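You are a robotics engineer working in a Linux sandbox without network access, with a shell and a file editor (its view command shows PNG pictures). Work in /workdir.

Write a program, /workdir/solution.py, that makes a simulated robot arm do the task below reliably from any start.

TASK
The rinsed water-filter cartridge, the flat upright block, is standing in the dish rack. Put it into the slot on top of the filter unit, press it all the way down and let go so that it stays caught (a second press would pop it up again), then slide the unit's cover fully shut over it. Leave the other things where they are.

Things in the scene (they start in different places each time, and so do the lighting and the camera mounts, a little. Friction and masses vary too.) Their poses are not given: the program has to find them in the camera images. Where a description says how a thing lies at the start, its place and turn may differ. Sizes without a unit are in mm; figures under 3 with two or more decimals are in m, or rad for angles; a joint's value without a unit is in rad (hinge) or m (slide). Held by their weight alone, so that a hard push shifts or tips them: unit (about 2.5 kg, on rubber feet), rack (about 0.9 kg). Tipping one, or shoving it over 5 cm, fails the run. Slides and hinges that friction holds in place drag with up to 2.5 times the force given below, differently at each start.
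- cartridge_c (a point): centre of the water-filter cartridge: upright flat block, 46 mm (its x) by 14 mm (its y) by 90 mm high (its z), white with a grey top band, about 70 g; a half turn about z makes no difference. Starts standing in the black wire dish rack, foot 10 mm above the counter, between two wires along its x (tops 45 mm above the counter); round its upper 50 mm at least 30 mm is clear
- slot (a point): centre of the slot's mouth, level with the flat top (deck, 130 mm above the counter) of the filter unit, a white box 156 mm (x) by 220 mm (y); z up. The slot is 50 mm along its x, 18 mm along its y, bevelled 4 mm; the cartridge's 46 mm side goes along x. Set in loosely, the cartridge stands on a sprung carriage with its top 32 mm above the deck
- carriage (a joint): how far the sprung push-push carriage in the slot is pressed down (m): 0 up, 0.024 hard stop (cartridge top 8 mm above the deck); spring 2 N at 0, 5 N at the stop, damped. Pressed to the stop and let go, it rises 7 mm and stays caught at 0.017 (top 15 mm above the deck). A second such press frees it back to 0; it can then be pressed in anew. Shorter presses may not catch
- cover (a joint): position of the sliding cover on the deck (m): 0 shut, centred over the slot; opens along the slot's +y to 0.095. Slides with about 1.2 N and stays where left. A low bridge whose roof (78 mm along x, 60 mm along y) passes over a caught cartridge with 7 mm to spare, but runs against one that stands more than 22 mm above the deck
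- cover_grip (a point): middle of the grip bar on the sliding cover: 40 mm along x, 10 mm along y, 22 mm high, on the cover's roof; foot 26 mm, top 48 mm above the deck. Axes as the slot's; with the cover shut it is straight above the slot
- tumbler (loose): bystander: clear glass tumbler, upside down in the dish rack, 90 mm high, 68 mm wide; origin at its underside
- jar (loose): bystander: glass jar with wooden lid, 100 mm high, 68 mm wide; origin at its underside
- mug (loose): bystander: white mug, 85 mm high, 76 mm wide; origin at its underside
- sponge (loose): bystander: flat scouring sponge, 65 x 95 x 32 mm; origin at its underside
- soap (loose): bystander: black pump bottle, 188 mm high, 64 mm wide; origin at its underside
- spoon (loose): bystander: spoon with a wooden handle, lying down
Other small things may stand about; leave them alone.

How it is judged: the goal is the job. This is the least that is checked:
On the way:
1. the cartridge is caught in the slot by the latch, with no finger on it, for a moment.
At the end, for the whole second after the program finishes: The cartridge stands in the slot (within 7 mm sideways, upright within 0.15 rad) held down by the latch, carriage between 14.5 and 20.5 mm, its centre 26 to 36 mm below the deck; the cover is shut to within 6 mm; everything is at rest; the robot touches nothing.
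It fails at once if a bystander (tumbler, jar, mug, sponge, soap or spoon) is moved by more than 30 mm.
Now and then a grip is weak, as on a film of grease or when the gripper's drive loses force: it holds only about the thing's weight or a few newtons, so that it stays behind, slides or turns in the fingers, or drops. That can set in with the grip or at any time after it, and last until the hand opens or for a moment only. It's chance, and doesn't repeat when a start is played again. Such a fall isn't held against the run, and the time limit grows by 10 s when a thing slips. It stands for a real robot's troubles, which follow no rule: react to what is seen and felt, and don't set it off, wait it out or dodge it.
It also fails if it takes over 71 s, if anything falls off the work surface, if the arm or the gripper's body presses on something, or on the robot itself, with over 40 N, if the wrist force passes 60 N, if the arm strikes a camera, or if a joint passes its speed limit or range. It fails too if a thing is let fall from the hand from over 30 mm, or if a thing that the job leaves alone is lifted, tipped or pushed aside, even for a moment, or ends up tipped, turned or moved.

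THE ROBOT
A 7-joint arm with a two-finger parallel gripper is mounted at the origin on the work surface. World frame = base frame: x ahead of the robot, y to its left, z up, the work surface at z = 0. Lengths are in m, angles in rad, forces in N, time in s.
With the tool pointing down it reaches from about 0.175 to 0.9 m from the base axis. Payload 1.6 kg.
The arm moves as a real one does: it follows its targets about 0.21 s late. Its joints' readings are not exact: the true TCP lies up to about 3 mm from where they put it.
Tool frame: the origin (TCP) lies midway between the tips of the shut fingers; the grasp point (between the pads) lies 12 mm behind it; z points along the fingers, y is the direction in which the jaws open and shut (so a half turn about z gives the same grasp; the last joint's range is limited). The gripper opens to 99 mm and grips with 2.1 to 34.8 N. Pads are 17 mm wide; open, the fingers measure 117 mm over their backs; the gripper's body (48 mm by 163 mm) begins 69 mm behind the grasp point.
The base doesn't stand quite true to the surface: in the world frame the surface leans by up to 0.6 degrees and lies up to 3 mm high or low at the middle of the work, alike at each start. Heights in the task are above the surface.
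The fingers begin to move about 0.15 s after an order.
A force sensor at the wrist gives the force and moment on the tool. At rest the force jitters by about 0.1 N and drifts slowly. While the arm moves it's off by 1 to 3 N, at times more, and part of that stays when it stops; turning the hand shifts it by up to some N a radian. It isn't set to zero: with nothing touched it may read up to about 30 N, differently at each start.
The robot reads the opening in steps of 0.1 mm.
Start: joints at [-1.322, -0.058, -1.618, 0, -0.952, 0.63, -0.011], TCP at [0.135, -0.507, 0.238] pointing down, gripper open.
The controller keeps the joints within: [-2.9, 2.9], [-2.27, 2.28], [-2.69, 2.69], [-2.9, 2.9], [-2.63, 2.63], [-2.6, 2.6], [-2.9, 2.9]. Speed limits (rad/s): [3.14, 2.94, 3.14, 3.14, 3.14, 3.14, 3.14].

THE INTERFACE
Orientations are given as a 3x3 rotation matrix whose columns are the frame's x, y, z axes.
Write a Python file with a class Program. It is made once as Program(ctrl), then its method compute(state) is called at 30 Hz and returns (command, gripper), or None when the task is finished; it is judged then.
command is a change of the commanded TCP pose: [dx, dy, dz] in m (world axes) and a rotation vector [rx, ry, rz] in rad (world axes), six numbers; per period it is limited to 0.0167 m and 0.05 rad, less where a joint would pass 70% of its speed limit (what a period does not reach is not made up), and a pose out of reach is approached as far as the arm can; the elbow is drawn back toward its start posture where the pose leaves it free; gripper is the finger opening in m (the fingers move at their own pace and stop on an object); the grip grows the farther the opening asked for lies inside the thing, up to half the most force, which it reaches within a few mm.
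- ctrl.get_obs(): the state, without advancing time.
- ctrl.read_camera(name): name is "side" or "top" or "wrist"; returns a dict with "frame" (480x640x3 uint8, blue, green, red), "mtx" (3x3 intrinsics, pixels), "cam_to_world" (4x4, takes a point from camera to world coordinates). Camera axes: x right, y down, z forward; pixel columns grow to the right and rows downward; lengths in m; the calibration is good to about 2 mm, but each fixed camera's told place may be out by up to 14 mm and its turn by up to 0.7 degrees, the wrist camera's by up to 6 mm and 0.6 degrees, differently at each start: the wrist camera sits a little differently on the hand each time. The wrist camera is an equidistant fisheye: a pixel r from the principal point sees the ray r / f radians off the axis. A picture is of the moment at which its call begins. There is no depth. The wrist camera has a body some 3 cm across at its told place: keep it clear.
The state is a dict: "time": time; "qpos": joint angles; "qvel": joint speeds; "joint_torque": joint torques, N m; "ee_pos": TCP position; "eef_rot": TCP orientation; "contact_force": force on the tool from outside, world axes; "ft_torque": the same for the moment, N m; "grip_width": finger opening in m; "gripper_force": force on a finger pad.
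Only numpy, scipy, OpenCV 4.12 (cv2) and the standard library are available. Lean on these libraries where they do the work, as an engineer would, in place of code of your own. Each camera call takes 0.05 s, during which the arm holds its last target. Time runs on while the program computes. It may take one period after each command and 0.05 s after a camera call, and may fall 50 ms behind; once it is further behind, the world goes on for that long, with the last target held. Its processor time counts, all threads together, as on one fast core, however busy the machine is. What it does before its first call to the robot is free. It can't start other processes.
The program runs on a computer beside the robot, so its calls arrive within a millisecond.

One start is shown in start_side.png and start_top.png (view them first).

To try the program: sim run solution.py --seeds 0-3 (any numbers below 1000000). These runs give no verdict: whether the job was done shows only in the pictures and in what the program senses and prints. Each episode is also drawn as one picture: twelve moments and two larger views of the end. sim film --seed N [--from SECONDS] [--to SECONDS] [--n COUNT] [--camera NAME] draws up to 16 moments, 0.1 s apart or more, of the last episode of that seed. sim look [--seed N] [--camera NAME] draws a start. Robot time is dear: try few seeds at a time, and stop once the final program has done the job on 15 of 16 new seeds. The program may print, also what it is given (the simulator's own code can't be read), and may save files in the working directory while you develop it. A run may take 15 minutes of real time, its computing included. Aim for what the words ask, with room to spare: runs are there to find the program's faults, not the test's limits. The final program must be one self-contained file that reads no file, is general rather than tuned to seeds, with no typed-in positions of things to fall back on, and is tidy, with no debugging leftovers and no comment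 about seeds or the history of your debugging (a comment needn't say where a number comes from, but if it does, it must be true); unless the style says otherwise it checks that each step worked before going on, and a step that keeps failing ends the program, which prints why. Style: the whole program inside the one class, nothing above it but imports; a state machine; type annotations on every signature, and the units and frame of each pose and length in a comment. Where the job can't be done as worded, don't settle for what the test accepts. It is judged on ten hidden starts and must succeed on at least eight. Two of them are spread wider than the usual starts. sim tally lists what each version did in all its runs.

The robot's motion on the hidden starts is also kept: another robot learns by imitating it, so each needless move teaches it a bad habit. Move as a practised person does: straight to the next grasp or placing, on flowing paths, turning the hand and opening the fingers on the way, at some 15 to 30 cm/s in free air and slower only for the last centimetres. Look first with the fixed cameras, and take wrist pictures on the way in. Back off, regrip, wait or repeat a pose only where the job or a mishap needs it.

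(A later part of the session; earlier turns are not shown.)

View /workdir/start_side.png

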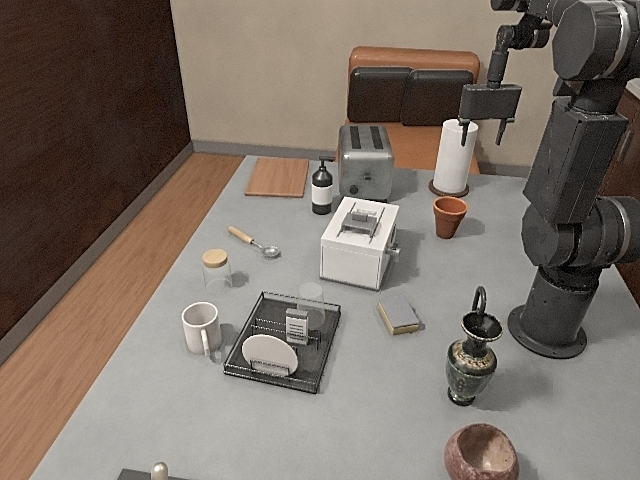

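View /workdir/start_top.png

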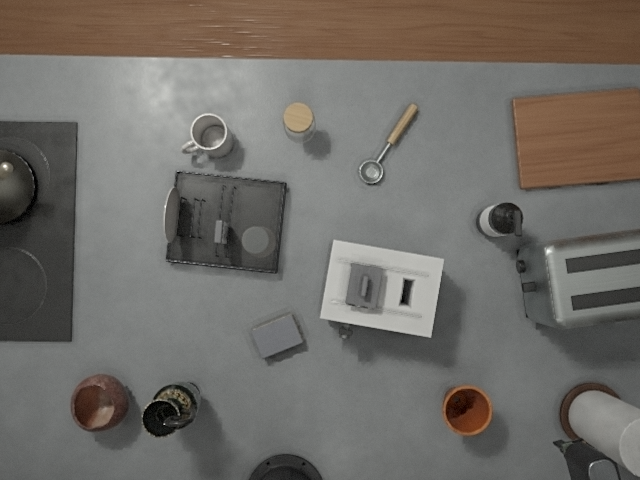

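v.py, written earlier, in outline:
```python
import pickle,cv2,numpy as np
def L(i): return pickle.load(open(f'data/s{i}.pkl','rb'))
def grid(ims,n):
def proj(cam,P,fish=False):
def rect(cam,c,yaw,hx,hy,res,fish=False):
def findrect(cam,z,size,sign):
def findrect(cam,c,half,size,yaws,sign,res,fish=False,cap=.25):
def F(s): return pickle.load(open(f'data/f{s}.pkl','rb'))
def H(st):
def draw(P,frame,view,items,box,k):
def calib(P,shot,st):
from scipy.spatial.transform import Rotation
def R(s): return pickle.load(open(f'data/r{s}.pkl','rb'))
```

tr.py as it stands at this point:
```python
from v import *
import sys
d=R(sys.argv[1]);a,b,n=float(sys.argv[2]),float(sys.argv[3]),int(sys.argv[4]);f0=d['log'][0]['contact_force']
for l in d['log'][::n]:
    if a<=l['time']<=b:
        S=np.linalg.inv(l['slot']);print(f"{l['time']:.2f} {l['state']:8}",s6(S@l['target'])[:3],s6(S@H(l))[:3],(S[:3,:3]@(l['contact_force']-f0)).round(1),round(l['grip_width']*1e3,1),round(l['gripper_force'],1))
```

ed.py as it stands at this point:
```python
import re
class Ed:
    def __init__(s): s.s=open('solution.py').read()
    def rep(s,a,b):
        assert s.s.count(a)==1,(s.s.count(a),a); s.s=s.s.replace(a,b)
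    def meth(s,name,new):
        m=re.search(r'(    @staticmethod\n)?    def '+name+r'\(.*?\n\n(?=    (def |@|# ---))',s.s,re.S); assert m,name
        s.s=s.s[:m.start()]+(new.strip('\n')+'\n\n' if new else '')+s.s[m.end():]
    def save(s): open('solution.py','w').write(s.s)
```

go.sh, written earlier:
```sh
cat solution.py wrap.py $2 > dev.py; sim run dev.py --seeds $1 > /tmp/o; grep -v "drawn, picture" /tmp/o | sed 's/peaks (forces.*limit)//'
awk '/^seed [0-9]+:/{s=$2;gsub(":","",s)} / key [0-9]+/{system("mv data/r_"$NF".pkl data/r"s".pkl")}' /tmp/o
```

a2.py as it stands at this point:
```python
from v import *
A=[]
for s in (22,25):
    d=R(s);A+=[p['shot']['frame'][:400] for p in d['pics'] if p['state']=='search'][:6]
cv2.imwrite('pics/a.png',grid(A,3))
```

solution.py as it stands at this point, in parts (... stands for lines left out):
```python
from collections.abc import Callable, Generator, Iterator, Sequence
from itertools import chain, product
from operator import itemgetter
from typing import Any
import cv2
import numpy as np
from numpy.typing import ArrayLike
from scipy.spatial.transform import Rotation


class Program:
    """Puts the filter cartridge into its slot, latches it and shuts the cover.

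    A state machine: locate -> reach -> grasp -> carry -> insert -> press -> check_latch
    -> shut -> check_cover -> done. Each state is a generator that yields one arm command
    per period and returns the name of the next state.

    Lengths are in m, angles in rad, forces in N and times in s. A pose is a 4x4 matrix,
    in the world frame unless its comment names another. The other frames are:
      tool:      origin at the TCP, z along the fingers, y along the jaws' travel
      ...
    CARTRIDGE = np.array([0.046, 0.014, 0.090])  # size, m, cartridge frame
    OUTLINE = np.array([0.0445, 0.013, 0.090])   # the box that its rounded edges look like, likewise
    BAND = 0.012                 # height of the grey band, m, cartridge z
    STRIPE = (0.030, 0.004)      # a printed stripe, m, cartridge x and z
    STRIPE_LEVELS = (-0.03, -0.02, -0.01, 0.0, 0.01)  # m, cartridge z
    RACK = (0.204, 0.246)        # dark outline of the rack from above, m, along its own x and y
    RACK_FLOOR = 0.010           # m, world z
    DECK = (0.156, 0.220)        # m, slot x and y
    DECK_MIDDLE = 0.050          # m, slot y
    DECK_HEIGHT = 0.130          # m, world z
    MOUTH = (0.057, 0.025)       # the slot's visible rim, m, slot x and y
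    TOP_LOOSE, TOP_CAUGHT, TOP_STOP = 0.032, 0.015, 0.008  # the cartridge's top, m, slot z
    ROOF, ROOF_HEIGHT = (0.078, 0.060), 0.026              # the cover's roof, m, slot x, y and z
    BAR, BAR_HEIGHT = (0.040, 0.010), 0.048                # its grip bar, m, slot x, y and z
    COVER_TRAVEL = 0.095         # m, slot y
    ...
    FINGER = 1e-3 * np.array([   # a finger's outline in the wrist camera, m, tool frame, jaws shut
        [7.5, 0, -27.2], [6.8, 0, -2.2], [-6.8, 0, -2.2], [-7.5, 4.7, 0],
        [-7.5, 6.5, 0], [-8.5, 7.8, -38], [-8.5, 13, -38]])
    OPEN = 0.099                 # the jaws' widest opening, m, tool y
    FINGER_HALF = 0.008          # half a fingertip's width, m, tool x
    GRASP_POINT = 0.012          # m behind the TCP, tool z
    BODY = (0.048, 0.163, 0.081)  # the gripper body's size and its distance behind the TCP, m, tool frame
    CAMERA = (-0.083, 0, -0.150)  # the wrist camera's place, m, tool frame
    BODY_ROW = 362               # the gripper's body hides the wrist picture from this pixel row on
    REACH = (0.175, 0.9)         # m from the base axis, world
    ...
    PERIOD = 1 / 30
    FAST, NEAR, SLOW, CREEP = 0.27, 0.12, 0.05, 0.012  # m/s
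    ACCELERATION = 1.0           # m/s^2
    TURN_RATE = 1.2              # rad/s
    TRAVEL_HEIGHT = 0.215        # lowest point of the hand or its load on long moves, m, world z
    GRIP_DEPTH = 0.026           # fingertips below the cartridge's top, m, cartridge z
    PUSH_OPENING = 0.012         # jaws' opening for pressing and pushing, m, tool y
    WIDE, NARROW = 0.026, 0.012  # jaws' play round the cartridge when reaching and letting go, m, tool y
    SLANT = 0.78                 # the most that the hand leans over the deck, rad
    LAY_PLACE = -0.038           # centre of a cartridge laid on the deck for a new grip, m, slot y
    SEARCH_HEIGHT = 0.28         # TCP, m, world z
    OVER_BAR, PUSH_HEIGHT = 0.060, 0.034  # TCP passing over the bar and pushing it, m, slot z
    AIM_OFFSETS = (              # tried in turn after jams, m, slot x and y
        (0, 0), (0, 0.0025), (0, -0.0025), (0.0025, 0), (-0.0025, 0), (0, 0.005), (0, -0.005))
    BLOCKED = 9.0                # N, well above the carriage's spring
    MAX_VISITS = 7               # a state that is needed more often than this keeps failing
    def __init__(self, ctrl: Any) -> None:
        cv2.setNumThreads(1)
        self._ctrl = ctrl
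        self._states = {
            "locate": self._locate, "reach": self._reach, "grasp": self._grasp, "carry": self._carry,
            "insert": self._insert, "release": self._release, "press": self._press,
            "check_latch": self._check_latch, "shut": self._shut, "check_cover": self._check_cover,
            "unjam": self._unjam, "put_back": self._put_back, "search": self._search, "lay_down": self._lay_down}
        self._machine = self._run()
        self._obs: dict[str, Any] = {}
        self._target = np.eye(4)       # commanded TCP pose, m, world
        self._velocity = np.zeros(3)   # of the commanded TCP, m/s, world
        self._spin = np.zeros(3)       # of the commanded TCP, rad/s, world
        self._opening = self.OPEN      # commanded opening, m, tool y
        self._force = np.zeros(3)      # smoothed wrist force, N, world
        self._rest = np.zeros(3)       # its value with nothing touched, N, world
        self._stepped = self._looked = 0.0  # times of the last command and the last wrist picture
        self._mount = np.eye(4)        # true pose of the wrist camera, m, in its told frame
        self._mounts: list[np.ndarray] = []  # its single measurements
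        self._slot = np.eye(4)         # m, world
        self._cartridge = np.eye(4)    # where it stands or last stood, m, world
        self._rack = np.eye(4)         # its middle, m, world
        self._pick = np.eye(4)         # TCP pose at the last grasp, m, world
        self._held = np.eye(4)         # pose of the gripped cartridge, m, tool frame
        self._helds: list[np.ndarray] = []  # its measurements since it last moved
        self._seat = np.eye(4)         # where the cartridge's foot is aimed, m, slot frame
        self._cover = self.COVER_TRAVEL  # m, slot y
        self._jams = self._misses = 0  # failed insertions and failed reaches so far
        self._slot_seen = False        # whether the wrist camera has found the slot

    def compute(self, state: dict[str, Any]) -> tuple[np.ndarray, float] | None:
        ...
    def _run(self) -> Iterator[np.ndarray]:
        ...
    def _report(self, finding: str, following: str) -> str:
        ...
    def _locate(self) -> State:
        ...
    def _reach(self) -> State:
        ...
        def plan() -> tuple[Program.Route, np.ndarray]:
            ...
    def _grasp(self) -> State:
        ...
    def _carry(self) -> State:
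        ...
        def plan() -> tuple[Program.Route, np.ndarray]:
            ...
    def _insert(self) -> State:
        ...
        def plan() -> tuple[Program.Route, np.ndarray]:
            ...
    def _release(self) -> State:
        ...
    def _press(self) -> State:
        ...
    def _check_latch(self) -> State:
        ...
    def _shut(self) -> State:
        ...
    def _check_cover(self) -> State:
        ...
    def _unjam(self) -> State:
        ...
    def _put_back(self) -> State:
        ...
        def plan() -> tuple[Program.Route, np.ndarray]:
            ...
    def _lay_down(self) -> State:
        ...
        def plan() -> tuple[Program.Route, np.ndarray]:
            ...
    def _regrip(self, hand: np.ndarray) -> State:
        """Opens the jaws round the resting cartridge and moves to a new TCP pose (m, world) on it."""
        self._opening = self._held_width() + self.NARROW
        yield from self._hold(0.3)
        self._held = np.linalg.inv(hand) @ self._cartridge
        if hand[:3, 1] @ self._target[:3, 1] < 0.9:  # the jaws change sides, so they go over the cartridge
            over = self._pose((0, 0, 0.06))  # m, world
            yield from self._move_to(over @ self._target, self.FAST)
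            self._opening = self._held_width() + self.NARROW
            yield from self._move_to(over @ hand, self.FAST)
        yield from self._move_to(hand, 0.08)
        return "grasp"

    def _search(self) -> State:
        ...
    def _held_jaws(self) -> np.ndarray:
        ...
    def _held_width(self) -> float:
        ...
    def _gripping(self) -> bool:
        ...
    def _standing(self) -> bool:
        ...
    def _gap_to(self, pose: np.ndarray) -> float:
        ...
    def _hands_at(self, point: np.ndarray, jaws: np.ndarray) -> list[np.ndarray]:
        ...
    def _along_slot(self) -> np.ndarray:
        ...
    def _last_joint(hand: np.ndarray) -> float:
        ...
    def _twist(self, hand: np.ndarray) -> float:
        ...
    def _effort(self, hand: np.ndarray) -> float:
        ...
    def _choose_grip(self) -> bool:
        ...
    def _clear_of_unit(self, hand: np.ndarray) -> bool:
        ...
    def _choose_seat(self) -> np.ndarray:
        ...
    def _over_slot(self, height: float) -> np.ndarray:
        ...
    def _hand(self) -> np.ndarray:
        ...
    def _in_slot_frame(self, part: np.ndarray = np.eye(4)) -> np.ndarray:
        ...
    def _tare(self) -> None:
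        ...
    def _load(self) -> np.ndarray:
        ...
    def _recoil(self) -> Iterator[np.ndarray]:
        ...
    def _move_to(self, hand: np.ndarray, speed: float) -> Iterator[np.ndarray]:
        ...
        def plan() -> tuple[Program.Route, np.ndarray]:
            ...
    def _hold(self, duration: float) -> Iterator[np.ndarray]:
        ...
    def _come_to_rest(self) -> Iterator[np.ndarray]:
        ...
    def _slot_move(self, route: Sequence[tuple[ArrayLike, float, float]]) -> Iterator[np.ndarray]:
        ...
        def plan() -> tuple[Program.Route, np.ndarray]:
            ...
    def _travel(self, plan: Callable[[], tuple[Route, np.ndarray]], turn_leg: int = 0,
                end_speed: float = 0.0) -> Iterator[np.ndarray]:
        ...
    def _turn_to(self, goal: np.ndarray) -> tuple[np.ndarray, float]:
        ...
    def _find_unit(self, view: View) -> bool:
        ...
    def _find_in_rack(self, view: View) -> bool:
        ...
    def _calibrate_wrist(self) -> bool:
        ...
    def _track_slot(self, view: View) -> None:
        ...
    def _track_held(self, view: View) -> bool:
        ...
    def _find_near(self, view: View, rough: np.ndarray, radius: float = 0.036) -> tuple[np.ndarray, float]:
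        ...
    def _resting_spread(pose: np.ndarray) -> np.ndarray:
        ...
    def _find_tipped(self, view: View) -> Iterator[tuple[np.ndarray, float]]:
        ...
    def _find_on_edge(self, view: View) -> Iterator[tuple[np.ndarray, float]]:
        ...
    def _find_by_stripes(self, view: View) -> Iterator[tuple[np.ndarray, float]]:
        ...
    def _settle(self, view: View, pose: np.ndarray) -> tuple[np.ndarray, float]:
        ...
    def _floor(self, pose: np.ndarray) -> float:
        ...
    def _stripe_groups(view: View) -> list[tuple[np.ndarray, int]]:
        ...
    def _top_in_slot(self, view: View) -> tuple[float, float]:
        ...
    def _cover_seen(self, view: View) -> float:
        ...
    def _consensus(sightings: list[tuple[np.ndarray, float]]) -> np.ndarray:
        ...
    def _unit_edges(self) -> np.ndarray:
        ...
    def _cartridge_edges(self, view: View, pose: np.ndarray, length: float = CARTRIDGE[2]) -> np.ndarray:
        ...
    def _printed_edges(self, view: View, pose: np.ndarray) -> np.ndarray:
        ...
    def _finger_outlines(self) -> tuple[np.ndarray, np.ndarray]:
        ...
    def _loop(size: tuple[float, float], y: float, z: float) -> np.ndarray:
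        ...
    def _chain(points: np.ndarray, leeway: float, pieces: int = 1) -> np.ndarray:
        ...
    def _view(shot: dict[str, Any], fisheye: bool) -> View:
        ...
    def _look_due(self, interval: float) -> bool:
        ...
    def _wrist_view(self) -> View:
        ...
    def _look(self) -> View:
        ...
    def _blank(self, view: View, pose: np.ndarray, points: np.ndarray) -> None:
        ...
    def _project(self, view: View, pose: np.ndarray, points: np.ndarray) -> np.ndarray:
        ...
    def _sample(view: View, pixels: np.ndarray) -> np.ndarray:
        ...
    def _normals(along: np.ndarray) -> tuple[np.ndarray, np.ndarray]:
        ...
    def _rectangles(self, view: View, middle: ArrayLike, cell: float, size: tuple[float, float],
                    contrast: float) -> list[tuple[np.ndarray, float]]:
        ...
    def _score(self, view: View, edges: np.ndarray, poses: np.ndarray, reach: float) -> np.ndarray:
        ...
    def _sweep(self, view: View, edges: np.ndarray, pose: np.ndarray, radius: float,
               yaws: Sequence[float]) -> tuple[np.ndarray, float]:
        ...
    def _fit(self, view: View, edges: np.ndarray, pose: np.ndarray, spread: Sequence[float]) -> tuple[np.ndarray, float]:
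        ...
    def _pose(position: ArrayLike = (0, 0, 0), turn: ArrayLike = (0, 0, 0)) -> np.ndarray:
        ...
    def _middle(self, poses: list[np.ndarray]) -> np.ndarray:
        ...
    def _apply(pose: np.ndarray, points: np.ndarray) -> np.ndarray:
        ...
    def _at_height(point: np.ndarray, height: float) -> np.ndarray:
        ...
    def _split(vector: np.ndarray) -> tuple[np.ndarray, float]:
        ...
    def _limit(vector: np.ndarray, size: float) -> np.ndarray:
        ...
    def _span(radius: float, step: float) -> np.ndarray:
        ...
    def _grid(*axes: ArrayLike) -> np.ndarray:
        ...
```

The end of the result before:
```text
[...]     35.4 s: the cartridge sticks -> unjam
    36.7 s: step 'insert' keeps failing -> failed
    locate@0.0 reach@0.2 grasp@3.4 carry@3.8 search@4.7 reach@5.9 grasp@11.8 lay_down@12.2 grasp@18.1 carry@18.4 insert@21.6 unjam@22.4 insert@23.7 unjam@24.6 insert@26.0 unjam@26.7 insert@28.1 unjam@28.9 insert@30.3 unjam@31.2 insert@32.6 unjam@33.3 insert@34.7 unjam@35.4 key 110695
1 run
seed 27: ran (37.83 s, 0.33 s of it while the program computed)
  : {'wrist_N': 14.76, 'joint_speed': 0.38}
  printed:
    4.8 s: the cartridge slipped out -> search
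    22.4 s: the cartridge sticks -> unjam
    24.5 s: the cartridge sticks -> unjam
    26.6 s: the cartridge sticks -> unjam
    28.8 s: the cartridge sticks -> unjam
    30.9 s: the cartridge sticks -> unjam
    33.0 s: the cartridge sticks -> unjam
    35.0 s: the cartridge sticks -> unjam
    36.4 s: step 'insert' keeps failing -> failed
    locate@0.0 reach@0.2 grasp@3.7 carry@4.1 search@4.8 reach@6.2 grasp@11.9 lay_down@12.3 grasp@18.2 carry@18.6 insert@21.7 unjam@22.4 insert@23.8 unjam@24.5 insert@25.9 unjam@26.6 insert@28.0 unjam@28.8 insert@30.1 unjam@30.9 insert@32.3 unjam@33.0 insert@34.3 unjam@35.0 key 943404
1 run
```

```bash
cd /workdir; sed -i 's/s.pics\[:70\]/s.pics[:2]+s.pics[2:][-60:]/' wrap.py; cat > a2.py <<'E'
from v import *
from solution import Program
P=Program(None);A=[]
for s in (22,27):
    d=R(s);L_=d['log']
    for a,l in zip(L_,L_[1:]):
        if l['state']=='unjam' and a['state']=='insert': print(s,(np.linalg.inv(l['slot'])@H(l)@l['held']@[0,0,-.045,1]*1e3).round(1),l['grip_width'],(l['contact_force']-L_[L_.index(l)-10 if 0 else 0]['contact_force']).round(1))
    l=L_[-1];sh=d['end']['wrist'];v=P._view(sh,True);v['pose']=v['pose']@d['mount'];k=H(l)@l['held']
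    A.append(draw(P,sh['frame'],v,[(P._cartridge_edges(v,k),k,(0,255,0)),(P._unit_edges(),l['slot'],(0,0,255))],(240,220,160,160),4))
    for n in('side','top'):
        sh=d['end'][n];v=P._view(sh,False);x,y=P._project(v,l['slot'],np.zeros((1,3)))[0].astype(int);A.append(draw(P,sh['frame'],v,[],(x-64,y-80,128,128),5))
cv2.imwrite('pics/a.png',grid(A,3))
E
python3 a2.py; python3 tr.py 22 16.6 18.8 3
```

View /workdir/pics/a.png

```text
22 [   2.3    0.4   -4.3 1000. ] 0.01386 [-0.3 -1.9  7.4]
22 [   3.1    3.2   -5.  1000. ] 0.01386 [ 0.  -2.4  8.9]
22 [   2.7   -1.8   -2.2 1000. ] 0.013965 [-2.7 -1.7  9.3]
22 [   6.3    1.2   -6.  1000. ] 0.01386 [ 1.5 -2.4  9.9]
22 [   1.3    1.2   -5.9 1000. ] 0.01386 [ 0.4 -2.7 10.1]
22 [   2.8    6.1   -1.  1000. ] 0.01386 [-1.7 -1.5  7.9]
22 [   2.9   -4.4   -1.1 1000. ] 0.01386 [-2.5 -1.8  9.7]
27 [  -0.6   -0.1   -4.2 1000. ] 0.01386 [-0.9  0.4 11.2]
27 [  -0.5    2.4   -3.2 1000. ] 0.01386 [ 2.7 -0.8 13.6]
27 [  -0.6   -2.8   -4.4 1000. ] 0.01386 [-0.8  0.7 11.4]
27 [   1.8   -0.1   -4.6 1000. ] 0.01386 [-1.2  0.8 11.4]
27 [  -3.3   -0.1   -5.4 1000. ] 0.01386 [-1.2  0.9 11.5]
27 [  -0.5    4.9   -2.2 1000. ] 0.01386 [ 2.  -0.5 12.8]
27 [  -0.3   -5.3   -2.3 1000. ] 0.01386 [ 1.7  0.2 12.1]
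16.64 lay_down [ -0.  -11.5  35. ] [  0.3 -11.5  40.3] [ 0.2  0.3 -0.8] 13.9 17.3
16.74 lay_down [ -0.  -11.5  33. ] [  0.2 -11.5  38.1] [ 0.4  0.4 -0.6] 13.9 17.3
16.84 lay_down [ -0.  -11.5  31. ] [  0.2 -11.5  36. ] [ 0.3  0.4 -0.7] 13.9 17.3
16.94 lay_down [ -0.  -11.5  29. ] [  0.2 -11.5  34. ] [ 0.2  0.1 -1.1] 13.9 17.3
17.04 lay_down [ -0.  -11.5  27. ] [  0.2 -11.5  31.9] [ 0.3 -0.  -0.6] 13.9 17.3
17.14 lay_down [  0.2 -11.7  30.2] [  0.2 -11.7  30.2] [-0.2 -0.3  5. ] 13.9 17.3
17.24 lay_down [  0.2 -11.7  30.2] [  0.4 -11.9  29.9] [-1.7  0.8 10. ] 13.9 17.4
17.34 lay_down [  0.2 -11.7  30.2] [  0.6 -11.8  29.9] [0.4 0.3 0.3] 14.9 0.0
17.44 lay_down [  0.2 -11.7  30.2] [  0.8 -11.7  29.8] [0.2 0.2 0.2] 24.4 0.0
17.54 lay_down [  0.1 -12.1  28.1] [  0.5 -11.8  29.8] [ 0.1 -0.   0.2] 25.8 0.0
17.64 lay_down [  0.1 -12.4  26.4] [  0.3 -12.2  30. ] [ 0.7 -0.2  0. ] 25.9 0.0
17.74 lay_down [  0.  -12.7  24.7] [  0.4 -14.   30.1] [ 0.6 -0.9  0.4] 26.0 0.0
17.84 lay_down [  0. -13.  23.] [  0.2 -14.6  28.7] [-0.2 -0.2  0.8] 26.0 0.0
17.94 lay_down [  0. -13.  23.] [ -0.2 -14.3  25.8] [ 0.4 -0.1  0.7] 26.0 0.0
18.04 lay_down [  0. -13.  23.] [ -0.5 -13.3  22.1] [-0.4  0.5  0.1] 26.0 0.0
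18.14 grasp    [  0. -13.  23.] [ -0.8 -12.3  19.5] [-0.1  0.5 -0.5] 26.0 0.0
18.24 grasp    [  0. -13.  23.] [ -0.7 -12.1  19.4] [ 0.2  0.3 -0.4] 26.0 0.0
18.34 grasp    [  0. -13.  23.] [ -0.2 -12.6  21.2] [ 0.7 -0.1 -0.9] 14.0 18.4
18.44 carry    [  0.  -13.   24.1] [  0.2 -13.1  23.2] [ 0.5 -0.2 -0.6] 13.9 17.3
18.59 carry    [  0.  -13.   39.3] [  0.3 -13.5  24.5] [ 0.6 -0.1 -1. ] 13.9 17.3
18.69 carry    [  0.1 -13.   69.5] [ -0.3 -13.7  27.1] [ 0.2 -0.  -1.3] 13.9 17.3
```

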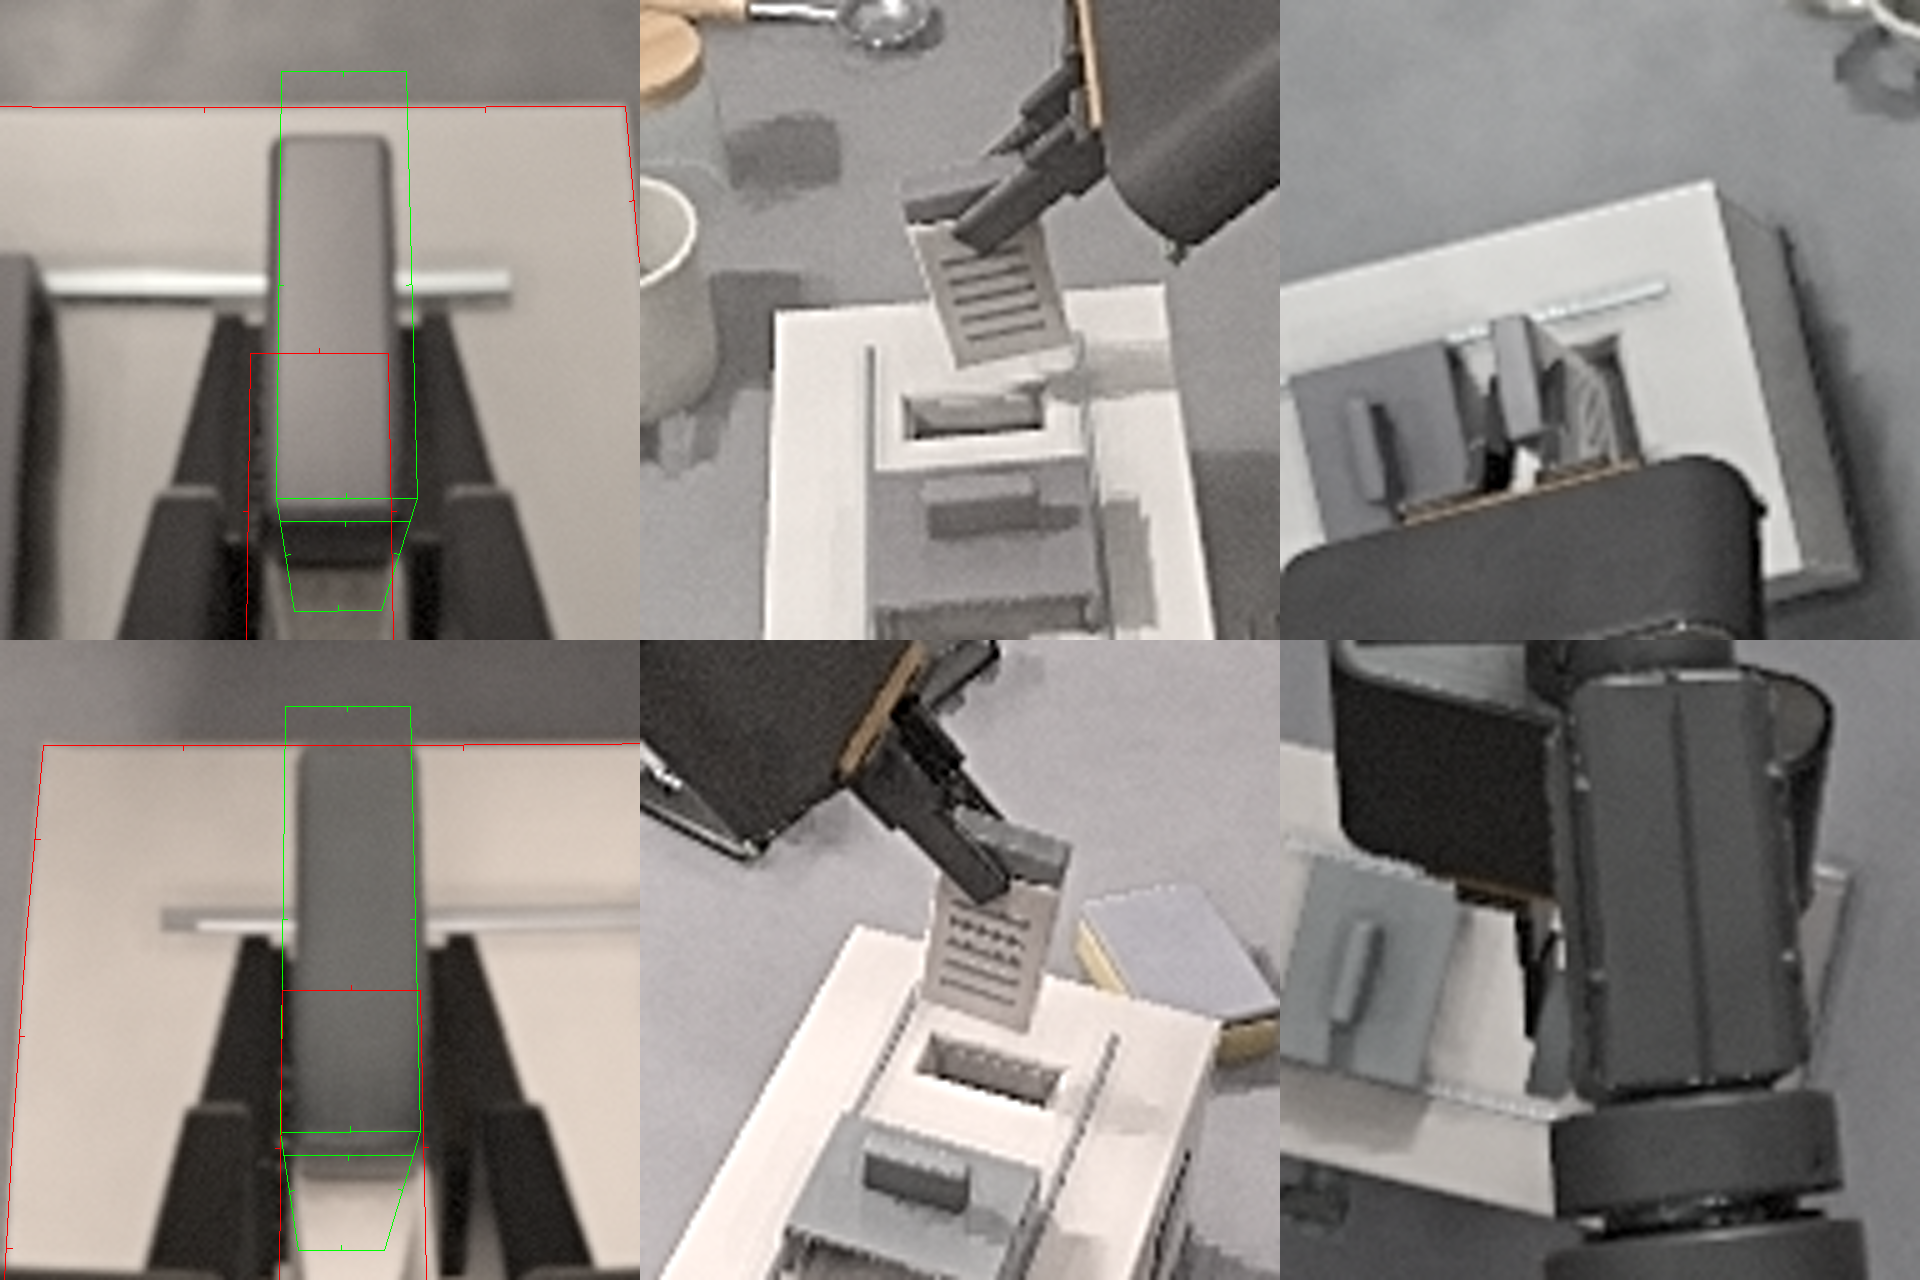

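```bash
cd /workdir; cat > e7.py <<'E'
from ed import Ed
e=Ed()
e.rep('''        yield from self._move_to(hand, 0.08)
''','''        yield from chain(self._move_to(hand, 0.08), self._come_to_rest())
        self._held = np.linalg.inv(self._target) @ self._cartridge
''')
e.save()
E
python3 e7.py; for s in 22 27; do sh go.sh $s drop.py; done
cat > latch.py <<'E'
W=Program
class Program(W):
    n=0
    def _press(s):
        s.n+=1
        if s.n>2: return (yield from super()._press())
        yield from s._slot_move([((0,0,.045),.1,0),((0,0,.024),.05,0)]); yield from s._hold(.3)
        return 'check_latch'
    def _top_in_slot(s,v):
        r=super()._top_in_slot(v)
        return (s.TOP_CAUGHT,1) if s.n==2 and s.name=='check_latch' else r
E
cat > slide.py <<'E'
W=Program
class Program(W):
    done=False
    def inject(s,r):
        if s.name=='carry' and not s.done:
            d=s._obs['time']-s.t0
            if .1<d<.2: return r[0],.0475
            if d>.2: s.done=True
        return r
E
sh go.sh 24 latch.py; sh go.sh 24 slide.py
```

```text
seed 22: ran (18.75 s, 0.08 s of it while the program computed)
  : {'wrist_N': 13.66, 'joint_speed': 0.19}
  printed:
    4.7 s: the cartridge slipped out -> search
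    17.3 s: the cartridge is caught and the cover shut -> done
    locate@0.0 reach@0.2 grasp@3.4 carry@3.8 search@4.7 reach@5.1 grasp@6.6 carry@7.0 insert@10.5 release@11.7 press@12.3 [stop 8.3] check_latch@13.5 [top 0.015 0.50] shut@14.9 check_cover@16.5 [cover felt 0.2 seen 0.0] key 110695
1 run
seed 27: ran (32.33 s, 0.42 s of it while the program computed)
  : {'wrist_N': 14.43, 'joint_speed': 0.46}
  printed:
    4.8 s: the cartridge slipped out -> search
    30.8 s: the cartridge is caught and the cover shut -> done
    locate@0.0 reach@0.2 grasp@3.7 carry@4.1 search@4.8 reach@6.2 grasp@12.0 lay_down@12.3 grasp@18.9 carry@19.2 insert@22.4 release@23.6 press@24.2 [stop 6.2] check_latch@26.9 [top 0.015 0.53] shut@28.3 check_cover@30.0 [cover felt -0.4 seen 1.0] key 943404
1 run
seed 24: ran (27.21 s, 0.07 s of it while the program computed)
  : {'wrist_N': 12.76, 'joint_speed': 0.28}
  printed:
    10.2 s: the latch did not catch -> press
    15.1 s: the cover is still 33 mm open -> shut
    16.9 s: the cover is still 16 mm open -> shut
    18.6 s: the cover is still 9 mm open -> shut
    20.3 s: the cover is still 8 mm open -> shut
    22.1 s: the cover is still 7 mm open -> shut
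    23.9 s: the cover is still 7 mm open -> shut
    25.8 s: the cover is still 7 mm open -> shut
    25.8 s: step 'shut' keeps failing -> failed
    locate@0.0 reach@0.2 grasp@3.3 carry@3.7 insert@7.1 release@8.4 press@8.9 check_latch@9.8 [top 0.032 0.50] press@10.2 check_latch@11.7 [top 0.032 0.52] shut@12.9 check_cover@13.8 [cover felt 33.0 seen 22.5] [top 0.015 0.51] shut@15.1 check_cover@15.7 [cover felt 15.9 seen 14.5] shut@16.9 check_cover@17.4 [cover felt 9.3 seen 8.5] shut@18.6 check_cover@19.1 [cover felt 7.3 seen 7.5] shut@20.3 check_cover@20.8 [cover felt 6.4 seen 7.0] shut@22.1 check_cover@22.6 [cover felt 5.9 seen 7.0] shut@23.9 check_cover@24.5 [cover felt 5.6 seen 7.0] key 140820
1 run
seed 24: ran (17.64 s, 0.07 s of it while the program computed)
  : {'wrist_N': 33.85, 'joint_speed': 0.28}
  printed:
    4.1 s: the cartridge slides in the fingers -> put_back
    16.2 s: the cartridge is caught and the cover shut -> done
    locate@0.0 reach@0.2 grasp@3.3 carry@3.7 put_back@4.1 grasp@5.6 carry@5.9 insert@9.3 release@10.6 press@11.2 [stop 8.5] check_latch@12.4 [top 0.015 0.54] shut@13.7 check_cover@15.4 [cover felt 0.0 seen 1.0] key 140820
1 run
```

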